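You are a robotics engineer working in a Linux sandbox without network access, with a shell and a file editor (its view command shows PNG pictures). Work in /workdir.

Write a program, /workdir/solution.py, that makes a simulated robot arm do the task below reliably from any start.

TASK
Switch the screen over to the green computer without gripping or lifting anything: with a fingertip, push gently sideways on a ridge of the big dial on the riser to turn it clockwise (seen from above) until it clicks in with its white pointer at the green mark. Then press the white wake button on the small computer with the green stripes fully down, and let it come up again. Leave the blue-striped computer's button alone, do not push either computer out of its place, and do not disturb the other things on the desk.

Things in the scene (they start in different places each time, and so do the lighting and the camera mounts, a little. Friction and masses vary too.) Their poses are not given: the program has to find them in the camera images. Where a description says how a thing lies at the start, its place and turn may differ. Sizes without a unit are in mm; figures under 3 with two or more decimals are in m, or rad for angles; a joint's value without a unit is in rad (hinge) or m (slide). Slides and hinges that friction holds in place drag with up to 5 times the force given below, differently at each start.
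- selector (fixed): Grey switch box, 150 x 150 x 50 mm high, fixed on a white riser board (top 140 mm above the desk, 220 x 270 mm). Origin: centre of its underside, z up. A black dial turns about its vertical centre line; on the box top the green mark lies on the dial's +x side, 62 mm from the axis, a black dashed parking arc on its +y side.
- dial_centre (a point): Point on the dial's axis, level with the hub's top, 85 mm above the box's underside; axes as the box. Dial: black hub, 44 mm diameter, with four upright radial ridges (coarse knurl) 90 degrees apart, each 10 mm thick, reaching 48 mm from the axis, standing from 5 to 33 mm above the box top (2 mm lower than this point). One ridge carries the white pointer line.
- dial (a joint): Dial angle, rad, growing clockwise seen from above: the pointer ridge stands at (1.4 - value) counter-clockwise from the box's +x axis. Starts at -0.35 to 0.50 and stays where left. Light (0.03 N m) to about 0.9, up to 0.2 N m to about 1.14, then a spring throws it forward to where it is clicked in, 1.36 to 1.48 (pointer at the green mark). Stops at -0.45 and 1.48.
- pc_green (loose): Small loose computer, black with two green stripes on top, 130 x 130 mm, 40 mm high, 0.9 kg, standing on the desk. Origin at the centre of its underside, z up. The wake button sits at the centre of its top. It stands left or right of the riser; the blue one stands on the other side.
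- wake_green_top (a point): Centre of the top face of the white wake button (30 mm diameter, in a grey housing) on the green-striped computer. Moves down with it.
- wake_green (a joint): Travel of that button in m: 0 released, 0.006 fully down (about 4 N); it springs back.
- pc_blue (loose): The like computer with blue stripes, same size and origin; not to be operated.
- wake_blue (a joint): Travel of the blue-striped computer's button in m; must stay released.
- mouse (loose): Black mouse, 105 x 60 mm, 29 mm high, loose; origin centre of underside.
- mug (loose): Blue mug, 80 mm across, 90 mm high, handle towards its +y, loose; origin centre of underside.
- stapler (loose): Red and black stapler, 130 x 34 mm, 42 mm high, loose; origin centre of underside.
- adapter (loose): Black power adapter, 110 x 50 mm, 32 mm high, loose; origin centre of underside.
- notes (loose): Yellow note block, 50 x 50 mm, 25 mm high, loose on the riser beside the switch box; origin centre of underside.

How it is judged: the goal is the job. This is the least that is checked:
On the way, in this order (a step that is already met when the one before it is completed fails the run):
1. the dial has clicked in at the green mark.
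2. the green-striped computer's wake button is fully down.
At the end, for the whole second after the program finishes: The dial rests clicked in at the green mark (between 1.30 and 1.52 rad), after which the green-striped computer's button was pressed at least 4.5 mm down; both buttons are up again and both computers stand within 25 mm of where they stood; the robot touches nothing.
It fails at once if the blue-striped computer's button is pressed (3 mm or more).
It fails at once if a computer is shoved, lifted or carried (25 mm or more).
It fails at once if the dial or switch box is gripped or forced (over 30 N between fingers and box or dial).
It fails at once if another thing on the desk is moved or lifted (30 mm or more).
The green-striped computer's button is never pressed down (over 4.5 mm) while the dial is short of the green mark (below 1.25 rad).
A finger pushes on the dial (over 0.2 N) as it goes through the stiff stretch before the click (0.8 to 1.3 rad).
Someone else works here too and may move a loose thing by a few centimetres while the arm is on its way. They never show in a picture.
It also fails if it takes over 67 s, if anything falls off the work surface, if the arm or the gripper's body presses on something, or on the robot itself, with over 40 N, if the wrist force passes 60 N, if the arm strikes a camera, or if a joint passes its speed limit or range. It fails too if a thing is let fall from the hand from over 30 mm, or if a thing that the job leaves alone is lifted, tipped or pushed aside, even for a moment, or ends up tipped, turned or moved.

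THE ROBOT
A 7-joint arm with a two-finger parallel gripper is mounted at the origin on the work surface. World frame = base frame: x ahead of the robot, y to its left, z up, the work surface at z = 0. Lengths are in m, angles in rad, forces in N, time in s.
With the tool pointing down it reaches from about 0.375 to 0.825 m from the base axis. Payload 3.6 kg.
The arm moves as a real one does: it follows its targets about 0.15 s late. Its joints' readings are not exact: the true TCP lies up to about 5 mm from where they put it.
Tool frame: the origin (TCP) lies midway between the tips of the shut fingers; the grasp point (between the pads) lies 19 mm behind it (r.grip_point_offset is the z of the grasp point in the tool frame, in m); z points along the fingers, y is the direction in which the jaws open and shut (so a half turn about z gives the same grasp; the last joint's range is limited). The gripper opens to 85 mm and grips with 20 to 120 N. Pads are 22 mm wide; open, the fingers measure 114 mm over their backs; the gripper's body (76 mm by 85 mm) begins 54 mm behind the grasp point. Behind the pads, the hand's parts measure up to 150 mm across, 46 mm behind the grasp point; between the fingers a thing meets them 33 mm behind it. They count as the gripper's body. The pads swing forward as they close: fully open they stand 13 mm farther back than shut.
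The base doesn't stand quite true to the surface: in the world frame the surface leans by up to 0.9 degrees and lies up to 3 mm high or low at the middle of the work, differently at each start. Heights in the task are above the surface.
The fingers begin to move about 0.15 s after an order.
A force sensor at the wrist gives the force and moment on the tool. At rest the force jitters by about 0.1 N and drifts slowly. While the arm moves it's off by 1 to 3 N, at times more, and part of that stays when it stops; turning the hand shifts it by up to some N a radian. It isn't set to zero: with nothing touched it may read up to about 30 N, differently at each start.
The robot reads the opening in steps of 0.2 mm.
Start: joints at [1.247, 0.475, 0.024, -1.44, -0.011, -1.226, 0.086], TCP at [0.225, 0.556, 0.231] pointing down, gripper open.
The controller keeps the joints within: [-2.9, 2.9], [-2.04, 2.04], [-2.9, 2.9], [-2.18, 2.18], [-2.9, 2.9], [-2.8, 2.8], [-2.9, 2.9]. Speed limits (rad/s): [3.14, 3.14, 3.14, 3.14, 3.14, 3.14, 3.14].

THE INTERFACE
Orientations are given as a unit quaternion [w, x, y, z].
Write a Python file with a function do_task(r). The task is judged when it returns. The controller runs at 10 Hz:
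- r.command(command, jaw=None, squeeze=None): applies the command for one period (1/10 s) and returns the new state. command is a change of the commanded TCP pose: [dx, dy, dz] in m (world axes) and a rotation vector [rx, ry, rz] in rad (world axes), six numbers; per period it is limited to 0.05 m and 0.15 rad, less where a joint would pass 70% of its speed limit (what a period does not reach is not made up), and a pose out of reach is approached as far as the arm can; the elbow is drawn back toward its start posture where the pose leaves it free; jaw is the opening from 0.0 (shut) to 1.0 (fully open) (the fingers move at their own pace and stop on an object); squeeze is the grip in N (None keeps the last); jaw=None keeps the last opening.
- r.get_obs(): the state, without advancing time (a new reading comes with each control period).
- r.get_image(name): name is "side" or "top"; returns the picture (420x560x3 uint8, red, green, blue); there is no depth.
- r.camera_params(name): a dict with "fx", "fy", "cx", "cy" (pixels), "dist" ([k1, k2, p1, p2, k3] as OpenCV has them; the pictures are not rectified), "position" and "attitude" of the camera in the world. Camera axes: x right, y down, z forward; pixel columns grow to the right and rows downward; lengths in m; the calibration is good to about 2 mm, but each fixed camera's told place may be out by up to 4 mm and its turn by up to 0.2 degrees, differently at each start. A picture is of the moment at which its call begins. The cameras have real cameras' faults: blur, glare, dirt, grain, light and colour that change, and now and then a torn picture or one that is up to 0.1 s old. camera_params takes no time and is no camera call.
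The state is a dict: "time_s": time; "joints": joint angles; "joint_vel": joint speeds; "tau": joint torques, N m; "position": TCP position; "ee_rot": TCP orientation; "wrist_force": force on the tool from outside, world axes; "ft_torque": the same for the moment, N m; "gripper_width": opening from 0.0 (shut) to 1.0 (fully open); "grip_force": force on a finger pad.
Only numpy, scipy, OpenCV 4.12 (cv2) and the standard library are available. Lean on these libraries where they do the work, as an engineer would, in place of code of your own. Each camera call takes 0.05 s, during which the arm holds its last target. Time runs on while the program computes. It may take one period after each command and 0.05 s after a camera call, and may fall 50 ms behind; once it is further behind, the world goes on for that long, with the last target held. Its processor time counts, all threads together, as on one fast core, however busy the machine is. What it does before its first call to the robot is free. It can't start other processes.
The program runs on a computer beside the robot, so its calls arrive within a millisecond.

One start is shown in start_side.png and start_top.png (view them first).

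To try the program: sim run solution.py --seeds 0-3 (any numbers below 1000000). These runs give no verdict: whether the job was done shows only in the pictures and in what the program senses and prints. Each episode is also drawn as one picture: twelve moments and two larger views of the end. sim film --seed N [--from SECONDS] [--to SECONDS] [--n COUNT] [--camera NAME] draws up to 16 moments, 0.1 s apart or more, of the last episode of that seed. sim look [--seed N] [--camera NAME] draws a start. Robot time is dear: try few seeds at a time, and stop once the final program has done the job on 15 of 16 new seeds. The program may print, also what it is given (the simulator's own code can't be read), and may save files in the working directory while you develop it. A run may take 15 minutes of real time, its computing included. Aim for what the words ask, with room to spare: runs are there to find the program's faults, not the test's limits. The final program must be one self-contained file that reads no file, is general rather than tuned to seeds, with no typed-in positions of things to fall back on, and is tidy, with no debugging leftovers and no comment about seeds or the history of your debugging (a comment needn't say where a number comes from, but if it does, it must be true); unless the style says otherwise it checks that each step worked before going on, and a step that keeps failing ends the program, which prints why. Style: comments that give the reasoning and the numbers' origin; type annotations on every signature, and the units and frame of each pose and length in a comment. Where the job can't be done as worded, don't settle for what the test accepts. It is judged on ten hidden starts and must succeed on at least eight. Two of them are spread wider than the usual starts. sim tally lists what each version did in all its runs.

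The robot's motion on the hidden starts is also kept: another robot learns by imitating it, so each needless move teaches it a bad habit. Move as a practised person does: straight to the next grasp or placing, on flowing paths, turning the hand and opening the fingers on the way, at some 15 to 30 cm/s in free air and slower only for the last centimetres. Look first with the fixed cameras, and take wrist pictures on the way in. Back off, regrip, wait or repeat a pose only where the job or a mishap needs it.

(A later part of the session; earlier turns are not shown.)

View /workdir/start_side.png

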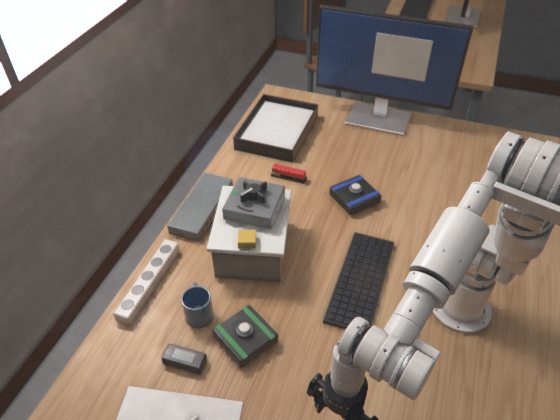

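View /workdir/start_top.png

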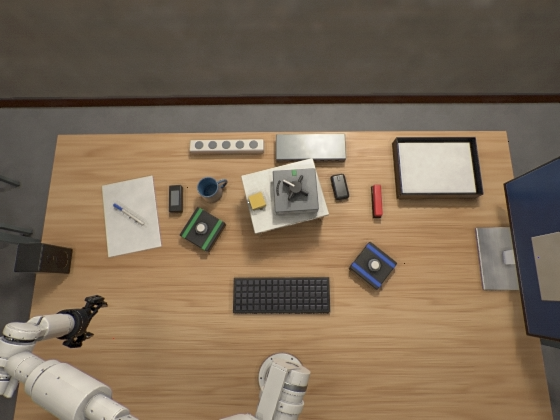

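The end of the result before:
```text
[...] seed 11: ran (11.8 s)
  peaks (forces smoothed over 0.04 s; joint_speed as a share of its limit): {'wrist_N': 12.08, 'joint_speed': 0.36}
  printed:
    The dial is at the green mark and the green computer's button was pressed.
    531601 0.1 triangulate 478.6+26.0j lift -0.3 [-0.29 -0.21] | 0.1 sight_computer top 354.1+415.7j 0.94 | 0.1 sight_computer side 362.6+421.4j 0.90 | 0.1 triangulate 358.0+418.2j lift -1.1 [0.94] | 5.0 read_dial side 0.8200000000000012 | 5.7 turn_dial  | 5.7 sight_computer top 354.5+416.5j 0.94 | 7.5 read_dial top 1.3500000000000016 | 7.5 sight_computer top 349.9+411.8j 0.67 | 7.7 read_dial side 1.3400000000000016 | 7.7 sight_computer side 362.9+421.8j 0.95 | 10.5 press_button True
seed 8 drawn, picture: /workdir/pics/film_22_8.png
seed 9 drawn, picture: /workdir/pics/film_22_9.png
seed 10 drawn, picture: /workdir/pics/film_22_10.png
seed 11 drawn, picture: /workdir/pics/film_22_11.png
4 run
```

```bash
cd /workdir; cat > an2.py <<'E'
import sys,pickle,numpy as np
from scipy.spatial.transform import Rotation as R
np.set_printoptions(precision=1,suppress=True,linewidth=200)
d=pickle.load(open(f'data/r{sys.argv[1]}.pkl','rb'));f0=d['log'][0][1]['wrist_force'];p=None
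t0=float(sys.argv[2]) if len(sys.argv)>2 else 0
e=[x for x in d['ev'] if 'triang' in x][0].split();c=complex(e[2])/1000
for cmd,o in d['log']:
    m=R.from_quat(np.roll(o['ee_rot'],-1)).as_matrix();q=o['position'];v=0 if p is None else np.linalg.norm(q-p[0])/(o['time_s']-p[1]);p=(q,o['time_s'])
    rel=complex(*q[:2])-c
    if o['time_s']>=t0:print(f"{o['time_s']:.2f}",cmd[:3]*1000,q*1000,f"v{v*100:.0f} yaw {np.arctan2(m[1,0],m[0,0]):.2f} r{abs(rel)*1000:.0f} a{np.angle(-rel):.2f}",o['wrist_force']-f0)
E
python3 an2.py 531601; python3 an2.py 851218 4.5
```

View /workdir/pics/film_22_9.png

```text
0.20 [ 1.5 -3.2  1.8] [225.6 555.  227.6] v0 yaw 1.19 r586 a-1.12 [0. 0. 0.]
0.30 [ 2.8 -5.9  3.3] [226.5 553.4 229.2] v3 yaw 1.19 r585 a-1.12 [ 0.6 -0.  -0.3]
0.40 [  5.4 -11.5   5.9] [228.3 548.8 233.3] v6 yaw 1.19 r580 a-1.12 [ 1.  -0.1  0.2]
0.50 [  7.7 -16.3   7.5] [230.4 540.7 239.3] v10 yaw 1.20 r571 a-1.12 [-0.2  0.4 -2. ]
0.60 [ 10.1 -21.3   8.6] [237.3 526.1 246.8] v18 yaw 1.20 r555 a-1.12 [ 1.2  1.7 -0.8]
0.70 [ 11.  -23.3   8.2] [248.2 506.4 255.3] v24 yaw 1.19 r533 a-1.12 [ 1.7 -0.8 -2.1]
0.80 [ 11.1 -23.5   7.2] [259.2 484.4 263.7] v26 yaw 1.19 r508 a-1.12 [ 1.4 -0.9 -0.4]
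0.90 [ 11.2 -23.7   6.3] [270.6 461.2 271.3] v27 yaw 1.20 r482 a-1.12 [ 1.6 -1.6 -0.3]
1.00 [ 11.2 -23.9   5.5] [282.1 437.4 278.1] v27 yaw 1.20 r456 a-1.13 [ 0.3 -0.7  0.8]
1.10 [ 11.3 -24.    4.8] [293.9 413.2 284. ] v28 yaw 1.20 r429 a-1.13 [-2.   0.1  0. ]
1.20 [ 11.3 -24.1   4.2] [305.9 388.7 289.1] v28 yaw 1.20 r402 a-1.13 [ 1.1 -0.4  0.1]
1.30 [ 11.3 -24.2   3.5] [318.  363.8 293.6] v28 yaw 1.20 r374 a-1.13 [-0.8  0.6  1. ]
1.40 [ 11.4 -24.2   2.9] [329.7 339.1 297.4] v28 yaw 1.20 r347 a-1.13 [ 1.  -2.3 -1.9]
1.50 [ 11.4 -24.3   2.4] [340.8 314.9 300.6] v27 yaw 1.20 r320 a-1.13 [ 2.1 -0.9 -0.5]
1.60 [ 11.4 -24.3   1.8] [352.1 290.6 303.2] v27 yaw 1.20 r293 a-1.12 [-1.7 -0.2  0.1]
1.70 [ 11.4 -24.4   1.2] [363.3 266.2 305.2] v27 yaw 1.20 r266 a-1.12 [-2.  -0.  -0.7]
1.80 [ 11.4 -24.4   0.6] [374.5 241.8 306.6] v27 yaw 1.20 r240 a-1.12 [ 0.2 -1.3  0.9]
1.90 [ 11.5 -24.4  -0. ] [385.8 217.4 307.4] v27 yaw 1.20 r213 a-1.12 [ 0.3 -0.8 -0.8]
2.00 [ 11.5 -24.4  -0.7] [396.9 192.9 307.7] v27 yaw 1.21 r186 a-1.12 [ 0.7 -0.6 -0.4]
2.10 [ 11.5 -24.3  -1.5] [406.8 167.7 307.7] v27 yaw 1.21 r159 a-1.10 [ 0.4 -0.6  2.3]
2.20 [ 11.5 -24.3  -2.3] [416.3 142.6 306. ] v27 yaw 1.21 r132 a-1.08 [ 0.4 -0.8 -2. ]
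2.30 [ 11.5 -24.2  -3.4] [427.3 118.5 304. ] v27 yaw 1.21 r106 a-1.06 [ 0.7 -2.1  0.6]
2.40 [ 11.4 -24.   -4.6] [438.6  94.5 301.1] v27 yaw 1.21 r79 a-1.04 [ 1.  -2.4  0.5]
2.50 [ 11.3 -23.7  -6.3] [449.8  70.7 297. ] v27 yaw 1.21 r53 a-1.00 [-0.  -1.4  1.7]
2.60 [ 11.  -23.   -8.8] [460.9  47.1 291.3] v27 yaw 1.21 r28 a-0.87 [-0.2  0.4  1.3]
2.70 [  9.3 -19.4 -11.4] [471.9  24.3 283.4] v27 yaw 1.22 r7 a0.25 [ 0.9 -0.5  0.8]
2.80 [  6.  -12.4 -12.7] [481.3   3.8 273.2] v25 yaw 1.22 r22 a1.69 [ 3.6 -3.4  0.8]
2.90 [  2.7  -5.2 -11.8] [489.1 -11.9 262.6] v21 yaw 1.21 r39 a1.84 [ 0.4 -1.   0.3]
3.00 [ 0.7 -0.8 -7.8] [494.6 -19.6 251.8] v14 yaw 1.22 r48 a1.91 [ 0.5 -0.2 -0.1]
3.10 [ 0.3 -0.  -5.5] [496.7 -21.4 241.7] v10 yaw 1.22 r51 a1.94 [ 0.7 -1.4  0.5]
3.20 [ 0.2 -0.3 -5.5] [497.8 -21.2 234.1] v8 yaw 1.22 r51 a1.96 [-0.3 -0.9 -0.2]
3.30 [-0.  -0.4 -5.2] [498.3 -20.7 227.7] v6 yaw 1.22 r51 a1.97 [ 0.2 -0.4 -0.8]
3.40 [-0.4 -0.4 -4.9] [498.4 -20.4 221.9] v6 yaw 1.22 r50 a1.97 [ 0.2  0.1 -0.6]
3.50 [-1.3 -0.3 -4.5] [498.1 -20.8 216.7] v5 yaw 1.22 r51 a1.96 [ 0.3 -0.7  0.6]
3.60 [-3.5  0.9 -3.1] [496.8 -21.2 212. ] v5 yaw 1.22 r51 a1.94 [ 0.2 -1.   0.1]
3.70 [-4.6  1.2 -0.7] [494.  -20.9 207.3] v6 yaw 1.22 r49 a1.89 [-0.4  0.5  0.1]
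3.80 [-4.7  1.2 -0.1] [489.9 -20.  204.8] v5 yaw 1.22 r47 a1.81 [ 0.2 -0.2 -1.4]
3.90 [-4.8  0.2 -0. ] [486.  -19.7 204.9] v4 yaw 1.21 r46 a1.73 [ 3.9 -0.3 -3. ]
4.00 [-4.8  0.2  0. ] [481.7 -19.3 205. ] v4 yaw 1.16 r45 a1.64 [ 4.  -1.2 -2.3]
4.10 [-4.8  0.8 -0. ] [477.1 -19.1 205.1] v5 yaw 1.08 r45 a1.54 [ 3.5 -2.5 -3.5]
4.20 [-4.7  1.3 -0. ] [472.3 -18.5 205.1] v5 yaw 0.97 r45 a1.43 [ 2.  -1.3 -4.8]
4.30 [-4.5  1.8  0. ] [467.6 -17.5 205.2] v5 yaw 0.87 r45 a1.32 [ 2.6 -1.2 -5.7]
4.40 [-4.3  2.2  0. ] [463.  -16.  205.2] v5 yaw 0.76 r45 a1.22 [ 3.7 -1.3 -2.5]
4.50 [-4.   2.7  0. ] [458.6 -14.  205.3] v5 yaw 0.65 r45 a1.11 [ 2.6 -2.8 -2.7]
4.60 [-3.7  3.1  0. ] [454.5 -11.6 205.3] v5 yaw 0.55 r45 a1.00 [ 1.8 -1.1 -2.5]
4.70 [-3.4  3.5  0. ] [450.6  -8.8 205.3] v5 yaw 0.44 r45 a0.89 [ 1.8 -2.3 -3.5]
4.80 [-2.6  3.3  0. ] [447.1  -5.6 205.4] v5 yaw 0.33 r45 a0.79 [ 2.1 -1.7 -2.2]
4.90 [-1.9  2.8 -0. ] [444.2  -2.5 205.4] v4 yaw 0.24 r45 a0.69 [ 1.5 -1.9 -2.6]
5.05 [-1.4  2.4  0. ] [441.6  -0.2 205.7] v2 yaw 0.14 r45 a0.62 [ 1.6 -3.9 -1.9]
5.15 [-1.1  2.2  0. ] [440.4   1.3 205.7] v2 yaw 0.09 r45 a0.57 [ 2.4 -4.7 -2.1]
5.25 [-1.   2.2  0. ] [439.1   3.4 205.6] v2 yaw 0.03 r45 a0.52 [ 2.5 -6.1 -2.5]
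5.35 [-0.8  2.3 -0. ] [437.9   5.8 205.5] v3 yaw -0.02 r45 a0.46 [ 2.1 -4.1 -2.7]
5.45 [-0.7  2.3 -0. ] [436.9   8.4 205.5] v3 yaw -0.08 r45 a0.40 [ 1.5 -3.1 -2.7]
5.55 [-0.6  2.4  0. ] [435.9  12.3 205.3] v4 yaw -0.13 r45 a0.31 [ 1.5 -1.3 -0.4]
5.65 [-0.5  2.4  0. ] [435.2  15.  205.4] v3 yaw -0.19 r45 a0.25 [ 0.3 -0.2 -1.3]
5.80 [ 0.3 -1.6  5. ] [434.6  16.8 205.8] v1 yaw -0.24 r45 a0.21 [-0.4 -2.6 -2.1]
5.90 [ 0.3 -1.3 10.9] [432.4  17.3 208.4] v3 yaw -0.25 r47 a0.19 [-0.1  0.2 -1.3]
6.00 [-0.7  3.5 16.2] [431.8  17.6 217.7] v9 yaw -0.26 r48 a0.18 [-0.2 -0.3 -1.8]
6.10 [-2.3 13.  17.7] [433.5  20.1 231.8] v14 yaw -0.26 r45 a0.13 [-0.9 -0.9  0.6]
6.20 [-4.2 22.  14.6] [432.1  29.6 248. ] v19 yaw -0.26 r47 a-0.08 [-0.4 -0.4  0.2]
6.30 [-4.8 25.   9.5] [429.2  47.4 262.9] v23 yaw -0.26 r54 a-0.41 [-0.  -0.9 -0.9]
6.40 [-5.  26.1  5.9] [425.1  70.3 274.2] v26 yaw -0.26 r69 a-0.69 [-0.6 -0.3 -0.6]
6.50 [-5.1 26.6  3.1] [420.4  95.4 281.7] v27 yaw -0.26 r91 a-0.87 [-2.7  0.3 -1.4]
6.60 [-5.1 26.8  0.7] [415.5 121.5 286.1] v27 yaw -0.26 r114 a-0.99 [-0.8  1.5 -0. ]
6.70 [-5.1 26.8 -1.5] [410.4 148.  288.3] v27 yaw -0.26 r140 a-1.06 [ 0.2  1.2 -2.4]
6.80 [-5.1 26.6 -3.5] [405.2 174.5 289.4] v27 yaw -0.26 r166 a-1.11 [ 0.6  0.8 -1.9]
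6.90 [-5.  26.2 -5.6] [399.4 200.6 287.2] v27 yaw -0.26 r192 a-1.15 [ 1.  -1.3  1.4]
7.00 [-4.9 25.8 -7.7] [394.5 226.9 282.6] v27 yaw -0.26 r218 a-1.17 [-0.   0.7  0.1]
7.10 [-4.8 25.  -9.9] [389.7 252.7 275.9] v27 yaw -0.26 r244 a-1.20 [-1.6 -0.1  0.9]
7.20 [ -4.6  24.  -12.2] [385. 278. 267.] v27 yaw -0.26 r269 a-1.22 [-0.1 -0.3  0.3]
7.30 [ -4.3  22.7 -14.7] [380.5 302.4 255.8] v27 yaw -0.26 r293 a-1.23 [-1.  -1.1 -0.7]
7.40 [ -4.   20.8 -17.2] [376.2 325.6 242.2] v27 yaw -0.26 r317 a-1.24 [-1.3  1.2 -1.5]
7.55 [ -3.5  18.5 -19.8] [368.9 354.3 221.9] v24 yaw -0.25 r346 a-1.25 [-1.8 -0.1  0.3]
7.65 [ -3.   15.5 -22.3] [366.  371.  205.7] v23 yaw -0.25 r363 a-1.26 [-0.2  1.1  0.4]
7.80 [ -2.5  13.3 -23.8] [363.9 392.2 181.4] v22 yaw -0.25 r384 a-1.27 [-0.2  1.   2.3]
7.90 [ -1.5   8.  -25.4] [362.7 403.1 162.1] v22 yaw -0.25 r395 a-1.27 [-2.4 -1.1  0.2]
8.00 [ -0.7   3.5 -21.8] [360.7 412.1 138.9] v25 yaw -0.25 r404 a-1.27 [-0.4  1.7  1. ]
8.10 [ -0.3   1.2 -16.3] [359.2 417.6 116.7] v23 yaw -0.25 r409 a-1.27 [-1.3  0.7 -0.9]
8.20 [ -0.1   0.1 -10.7] [358.5 420.   98.6] v18 yaw -0.25 r412 a-1.27 [-0.   0.3 -0.9]
8.30 [-0.  -0.3 -5.1] [358.  420.8  85.6] v13 yaw -0.25 r413 a-1.27 [-0.2  0.1 -0.6]
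8.40 [ 0.  -0.6 -2.5] [357.8 419.9  77.3] v8 yaw -0.25 r412 a-1.27 [-0.6  0.3 -0.5]
8.50 [ 0.  0. -2.] [358.3 418.5  72.6] v5 yaw -0.25 r410 a-1.27 [-0.1  0.2 -1. ]
8.60 [ 0.  0. -2.] [359.5 416.8  69.6] v4 yaw -0.26 r409 a-1.28 [-0.8 -0.2 -0.4]
8.70 [ 0.  0. -2.] [361.2 414.9  67.2] v4 yaw -0.26 r406 a-1.28 [-0.   0.3  0. ]
8.80 [ 0.  0. -2.] [360.5 415.3  64.9] v2 yaw -0.26 r407 a-1.28 [-0.5  0.   0.5]
8.90 [ 0.  0. -2.] [359.7 415.9  62.8] v2 yaw -0.26 r408 a-1.27 [-0.4  0.1  0. ]
9.00 [ 0.  0. -2.] [359.1 416.3  60.7] v2 yaw -0.26 r408 a-1.27 [-0.1  0.1 -0. ]
9.10 [ 0.  0. -2.] [358.8 416.4  58.8] v2 yaw -0.26 r408 a-1.27 [-0.1 -0.8  1.3]
9.20 [ 0.   0.  -0.6] [358.9 416.4  57. ] v2 yaw -0.26 r408 a-1.27 [ 0.6 -1.   2.6]
9.30 [ 0.   0.  -0.6] [358.9 416.5  55.9] v1 yaw -0.26 r408 a-1.27 [ 0.5 -0.4  2.7]
9.40 [ 0.   0.  -0.6] [358.8 416.5  55.2] v1 yaw -0.26 r408 a-1.27 [ 1.  -0.4  3. ]
9.50 [ 0.   0.  -0.6] [358.8 416.5  54.5] v1 yaw -0.26 r408 a-1.27 [ 1.5 -1.   3. ]
9.60 [ 0.   0.  -0.6] [358.8 416.5  53.9] v1 yaw -0.26 r408 a-1.27 [ 1.3 -0.8  3.7]
9.70 [ 0.   0.  -0.6] [358.9 416.4  53.6] v0 yaw -0.26 r408 a-1.27 [ 0.7 -0.8  8.3]
9.80 [ 0.8 -1.8  0.3] [358.9 416.4  53.5] v0 yaw -0.25 r408 a-1.27 [ 0.  -0.1 10.8]
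9.90 [0.  0.  2.4] [358.9 416.4  53.5] v0 yaw -0.25 r408 a-1.27 [-0.2  0.2 12.2]
10.00 [-0.1  0.2  7.3] [358.8 416.4  53.5] v0 yaw -0.25 r408 a-1.27 [0.7 2.  9.1]
10.10 [ 0.   0.  12.3] [357.1 414.3  56.5] v4 yaw -0.25 r407 a-1.27 [1.7 3.  1.7]
10.20 [ 0.2  0.2 16. ] [356.4 412.7  66.6] v10 yaw -0.26 r406 a-1.26 [-0.4 -0.4 -1.9]
10.30 [ 0.2  0.3 12.3] [357.5 413.9  81.8] v15 yaw -0.26 r406 a-1.27 [ 0.2 -0.9 -0.2]
10.40 [0.1 0.3 7.4] [358.7 415.5  95.8] v14 yaw -0.26 r408 a-1.27 [ 0.  -0.1  0.6]
10.50 [0.  0.1 2.7] [359.1 416.  105.4] v10 yaw -0.26 r408 a-1.27 [ 0.6  0.8 -0.2]
4.55 [-4.9 -0.6 -0. ] [576.4 -22.  205. ] v5 yaw 1.36 r45 a1.81 [ 0.7  0.5 -0. ]
4.65 [-4.9 -0.1  0. ] [571.6 -23.  205.1] v5 yaw 1.25 r46 a1.70 [ 1.5  0.4 -0.4]
4.75 [-4.9  0.5 -0. ] [566.7 -23.6 205.1] v5 yaw 1.14 r46 a1.59 [ 1.7  0.1 -1.9]
4.85 [-4.8  1.   0. ] [561.7 -23.6 205.1] v5 yaw 1.03 r46 a1.48 [ 1.6 -0.3  1.3]
4.95 [-4.2  1.3 -0. ] [556.9 -23.1 205.2] v5 yaw 0.93 r46 a1.38 [-0.5 -0.1 -0.9]
5.05 [-3.3  1.3  0. ] [552.5 -22.1 205.3] v4 yaw 0.83 r46 a1.28 [-0.9 -1.   0.4]
5.20 [-2.5  1.3  0. ] [548.1 -20.5 205.3] v3 yaw 0.72 r46 a1.18 [-0.8 -1.   0.6]
5.30 [-2.1  1.2  0. ] [545.8 -19.6 205.3] v2 yaw 0.67 r46 a1.12 [-0.5 -1.9 -0.2]
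5.40 [-2.1  1.3  0. ] [544.2 -19.4 205.5] v2 yaw 0.61 r47 a1.09 [ 1.9 -3.4 -2.6]
5.50 [-2.   1.4  0. ] [542.2 -18.7 205.5] v2 yaw 0.56 r47 a1.05 [ 2.6 -2.9 -2.8]
5.60 [-1.9  1.5  0. ] [540.1 -17.6 205.5] v2 yaw 0.50 r47 a1.00 [ 2.1 -3.3 -2. ]
5.70 [-1.8  1.6  0. ] [537.7 -16.  205.4] v3 yaw 0.45 r47 a0.94 [ 0.1 -2.4 -3. ]
5.80 [-1.7  1.7 -0. ] [534.4 -13.1 205.2] v4 yaw 0.39 r47 a0.84 [-0.4  1.6 -0.1]
5.90 [-1.6  1.8  0. ] [532.7  -9.7 205.3] v4 yaw 0.34 r46 a0.77 [-0.7  1.4  0.4]
6.00 [-1.5  1.9  0. ] [531.1  -7.5 205.4] v3 yaw 0.29 r46 a0.71 [0.2 0.4 0.3]
6.15 [ 1.1 -1.3  5. ] [529.8  -6.4 205.9] v1 yaw 0.23 r46 a0.67 [-0.3  0.8 -0.4]
6.25 [ 0.8 -0.9 11.1] [529.4  -6.3 208.5] v3 yaw 0.22 r46 a0.66 [-1.3  0.9 -0.8]
6.35 [-1.   3.5 16.7] [529.9  -5.8 218. ] v9 yaw 0.21 r45 a0.66 [ 0.6  2.9 -0.6]
6.45 [-4.  12.5 18.5] [530.   -3.  232.8] v15 yaw 0.21 r44 a0.61 [-0.1  1.   0.7]
6.55 [-6.9 21.4 15.2] [527.3   5.6 249.7] v19 yaw 0.21 r42 a0.41 [0.5 0.2 0. ]
6.65 [-7.9 24.5  9.5] [522.2  23.  265.2] v24 yaw 0.21 r44 a-0.02 [-0.9  1.2  2.4]
6.75 [-8.3 25.7  5.2] [515.2  45.5 276.7] v26 yaw 0.21 r56 a-0.43 [-0.3  2.3  1.2]
6.85 [-8.5 26.1  1.8] [508.6  70.6 285.3] v27 yaw 0.21 r75 a-0.70 [-3.   0.8  1.6]
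6.95 [-8.5 26.2 -1.2] [501.5  96.8 289.5] v27 yaw 0.21 r98 a-0.86 [-1.1  2.1  3.4]
7.05 [-8.5 25.9 -4. ] [492.5 123.  289.6] v28 yaw 0.21 r125 a-0.94 [0.6 3.1 0.4]
7.15 [-8.3 25.4 -6.7] [483.3 149.5 286.9] v28 yaw 0.21 r152 a-1.00 [-0.8  1.8  2.6]
7.25 [-8.  24.6 -9.4] [474.4 176.4 281.7] v29 yaw 0.21 r179 a-1.04 [-1.7  0.7 -1.3]
7.35 [ -7.6  23.4 -12.2] [465.5 202.7 275.4] v29 yaw 0.22 r207 a-1.06 [-1.4  2.5 -1.2]
7.45 [ -7.1  21.8 -15.1] [457.6 226.1 264.8] v27 yaw 0.21 r231 a-1.08 [-2.3  2.1  0.5]
7.55 [ -6.4  19.8 -18. ] [450.2 248.5 251. ] v27 yaw 0.21 r254 a-1.10 [-0.3  1.6  1.9]
7.70 [ -5.6  17.3 -20.7] [442.2 274.3 229.9] v23 yaw 0.22 r281 a-1.12 [-0.9  1.9  1.2]
7.80 [ -4.6  14.3 -23.1] [437.9 287.7 212.8] v22 yaw 0.21 r295 a-1.12 [-0.   2.9  2.7]
7.95 [ -3.9  12.1 -24.5] [431.5 306.8 186.3] v22 yaw 0.21 r315 a-1.13 [-1.5  1.   1.3]
8.05 [ -2.3   7.1 -26. ] [428.9 316.4 166.5] v22 yaw 0.21 r325 a-1.14 [-0.4  2.6  0.4]
8.15 [ -1.1   3.1 -22.2] [426.3 325.  142.8] v25 yaw 0.22 r333 a-1.14 [-2.2  0.7  1.6]
8.25 [ -0.4   1.  -16.6] [424.8 329.5 120.2] v23 yaw 0.22 r338 a-1.14 [-1.6  0.8  0.1]
8.35 [ -0.2   0.1 -10.9] [423.9 331.6 101.8] v19 yaw 0.22 r340 a-1.14 [-0.4  2.5 -0.3]
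8.45 [-0.2 -0.2 -5.3] [423.4 332.3  88.5] v13 yaw 0.22 r341 a-1.14 [-1.1  2.1 -0.1]
8.55 [-0.2 -0.4 -2.7] [422.3 332.2  79.6] v9 yaw 0.22 r342 a-1.14 [-0.7  2.1  0.6]
8.65 [ 0.  0. -2.] [421.9 331.5  74.3] v5 yaw 0.22 r341 a-1.14 [-0.8  2.1  0.5]
8.75 [ 0.  0. -2.] [422.  330.6  71. ] v3 yaw 0.21 r340 a-1.13 [-1.   2.5  0.6]
8.85 [ 0.  0. -2.] [422.2 330.   68.4] v3 yaw 0.21 r340 a-1.13 [-0.6  1.8  0.1]
8.95 [ 0.  0. -2.] [422.3 329.6  66. ] v2 yaw 0.21 r339 a-1.13 [0.1 1.4 0.4]
9.05 [ 0.  0. -2.] [422.3 329.5  64. ] v2 yaw 0.21 r339 a-1.13 [-1.   2.1  2.6]
9.15 [ 0.   0.  -0.6] [422.3 329.5  62.1] v2 yaw 0.21 r339 a-1.13 [-1.2  2.2  3.4]
9.25 [ 0.   0.  -0.6] [422.3 329.5  60.9] v1 yaw 0.21 r339 a-1.13 [-2.   2.9  3.8]
9.35 [ 0.   0.  -0.6] [422.3 329.5  60.2] v1 yaw 0.21 r339 a-1.13 [-1.5  3.   4.1]
9.45 [ 0.   0.  -0.6] [422.3 329.5  59.5] v1 yaw 0.21 r339 a-1.13 [-2.1  2.9  7.2]
9.55 [ 0.   0.  -0.6] [422.3 329.5  59.4] v0 yaw 0.21 r339 a-1.13 [-2.3  3.3 10.9]
9.65 [ 0.1 -1.1 -0.4] [422.3 329.5  59.3] v0 yaw 0.21 r339 a-1.13 [-2.6  3.6 13.8]
9.75 [0.  0.  2.3] [422.3 329.4  59.2] v0 yaw 0.21 r339 a-1.13 [-3.1  4.4 17.1]
9.85 [-0.   0.1  6.9] [422.3 329.4  59.3] v0 yaw 0.21 r339 a-1.13 [-3.   4.5 16. ]
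9.95 [-0.   0.  11.5] [421.  328.   61.5] v3 yaw 0.21 r338 a-1.13 [2.  3.9 3.5]
10.05 [ 0.1  0.2 15.1] [419.1 326.2  70.2] v9 yaw 0.21 r338 a-1.12 [-0.   2.  -0.8]
10.15 [ 0.3  0.3 11.6] [419.7 326.7  84.4] v14 yaw 0.21 r338 a-1.12 [-0.8  1.9  0.9]
10.25 [0.3 0.3 7.1] [421.5 328.2  97.7] v14 yaw 0.21 r338 a-1.13 [0.9 2.2 1.6]
10.35 [0.1 0.2 2.7] [422.6 328.7 107.1] v9 yaw 0.21 r338 a-1.13 [0.1 2.  0.7]
```

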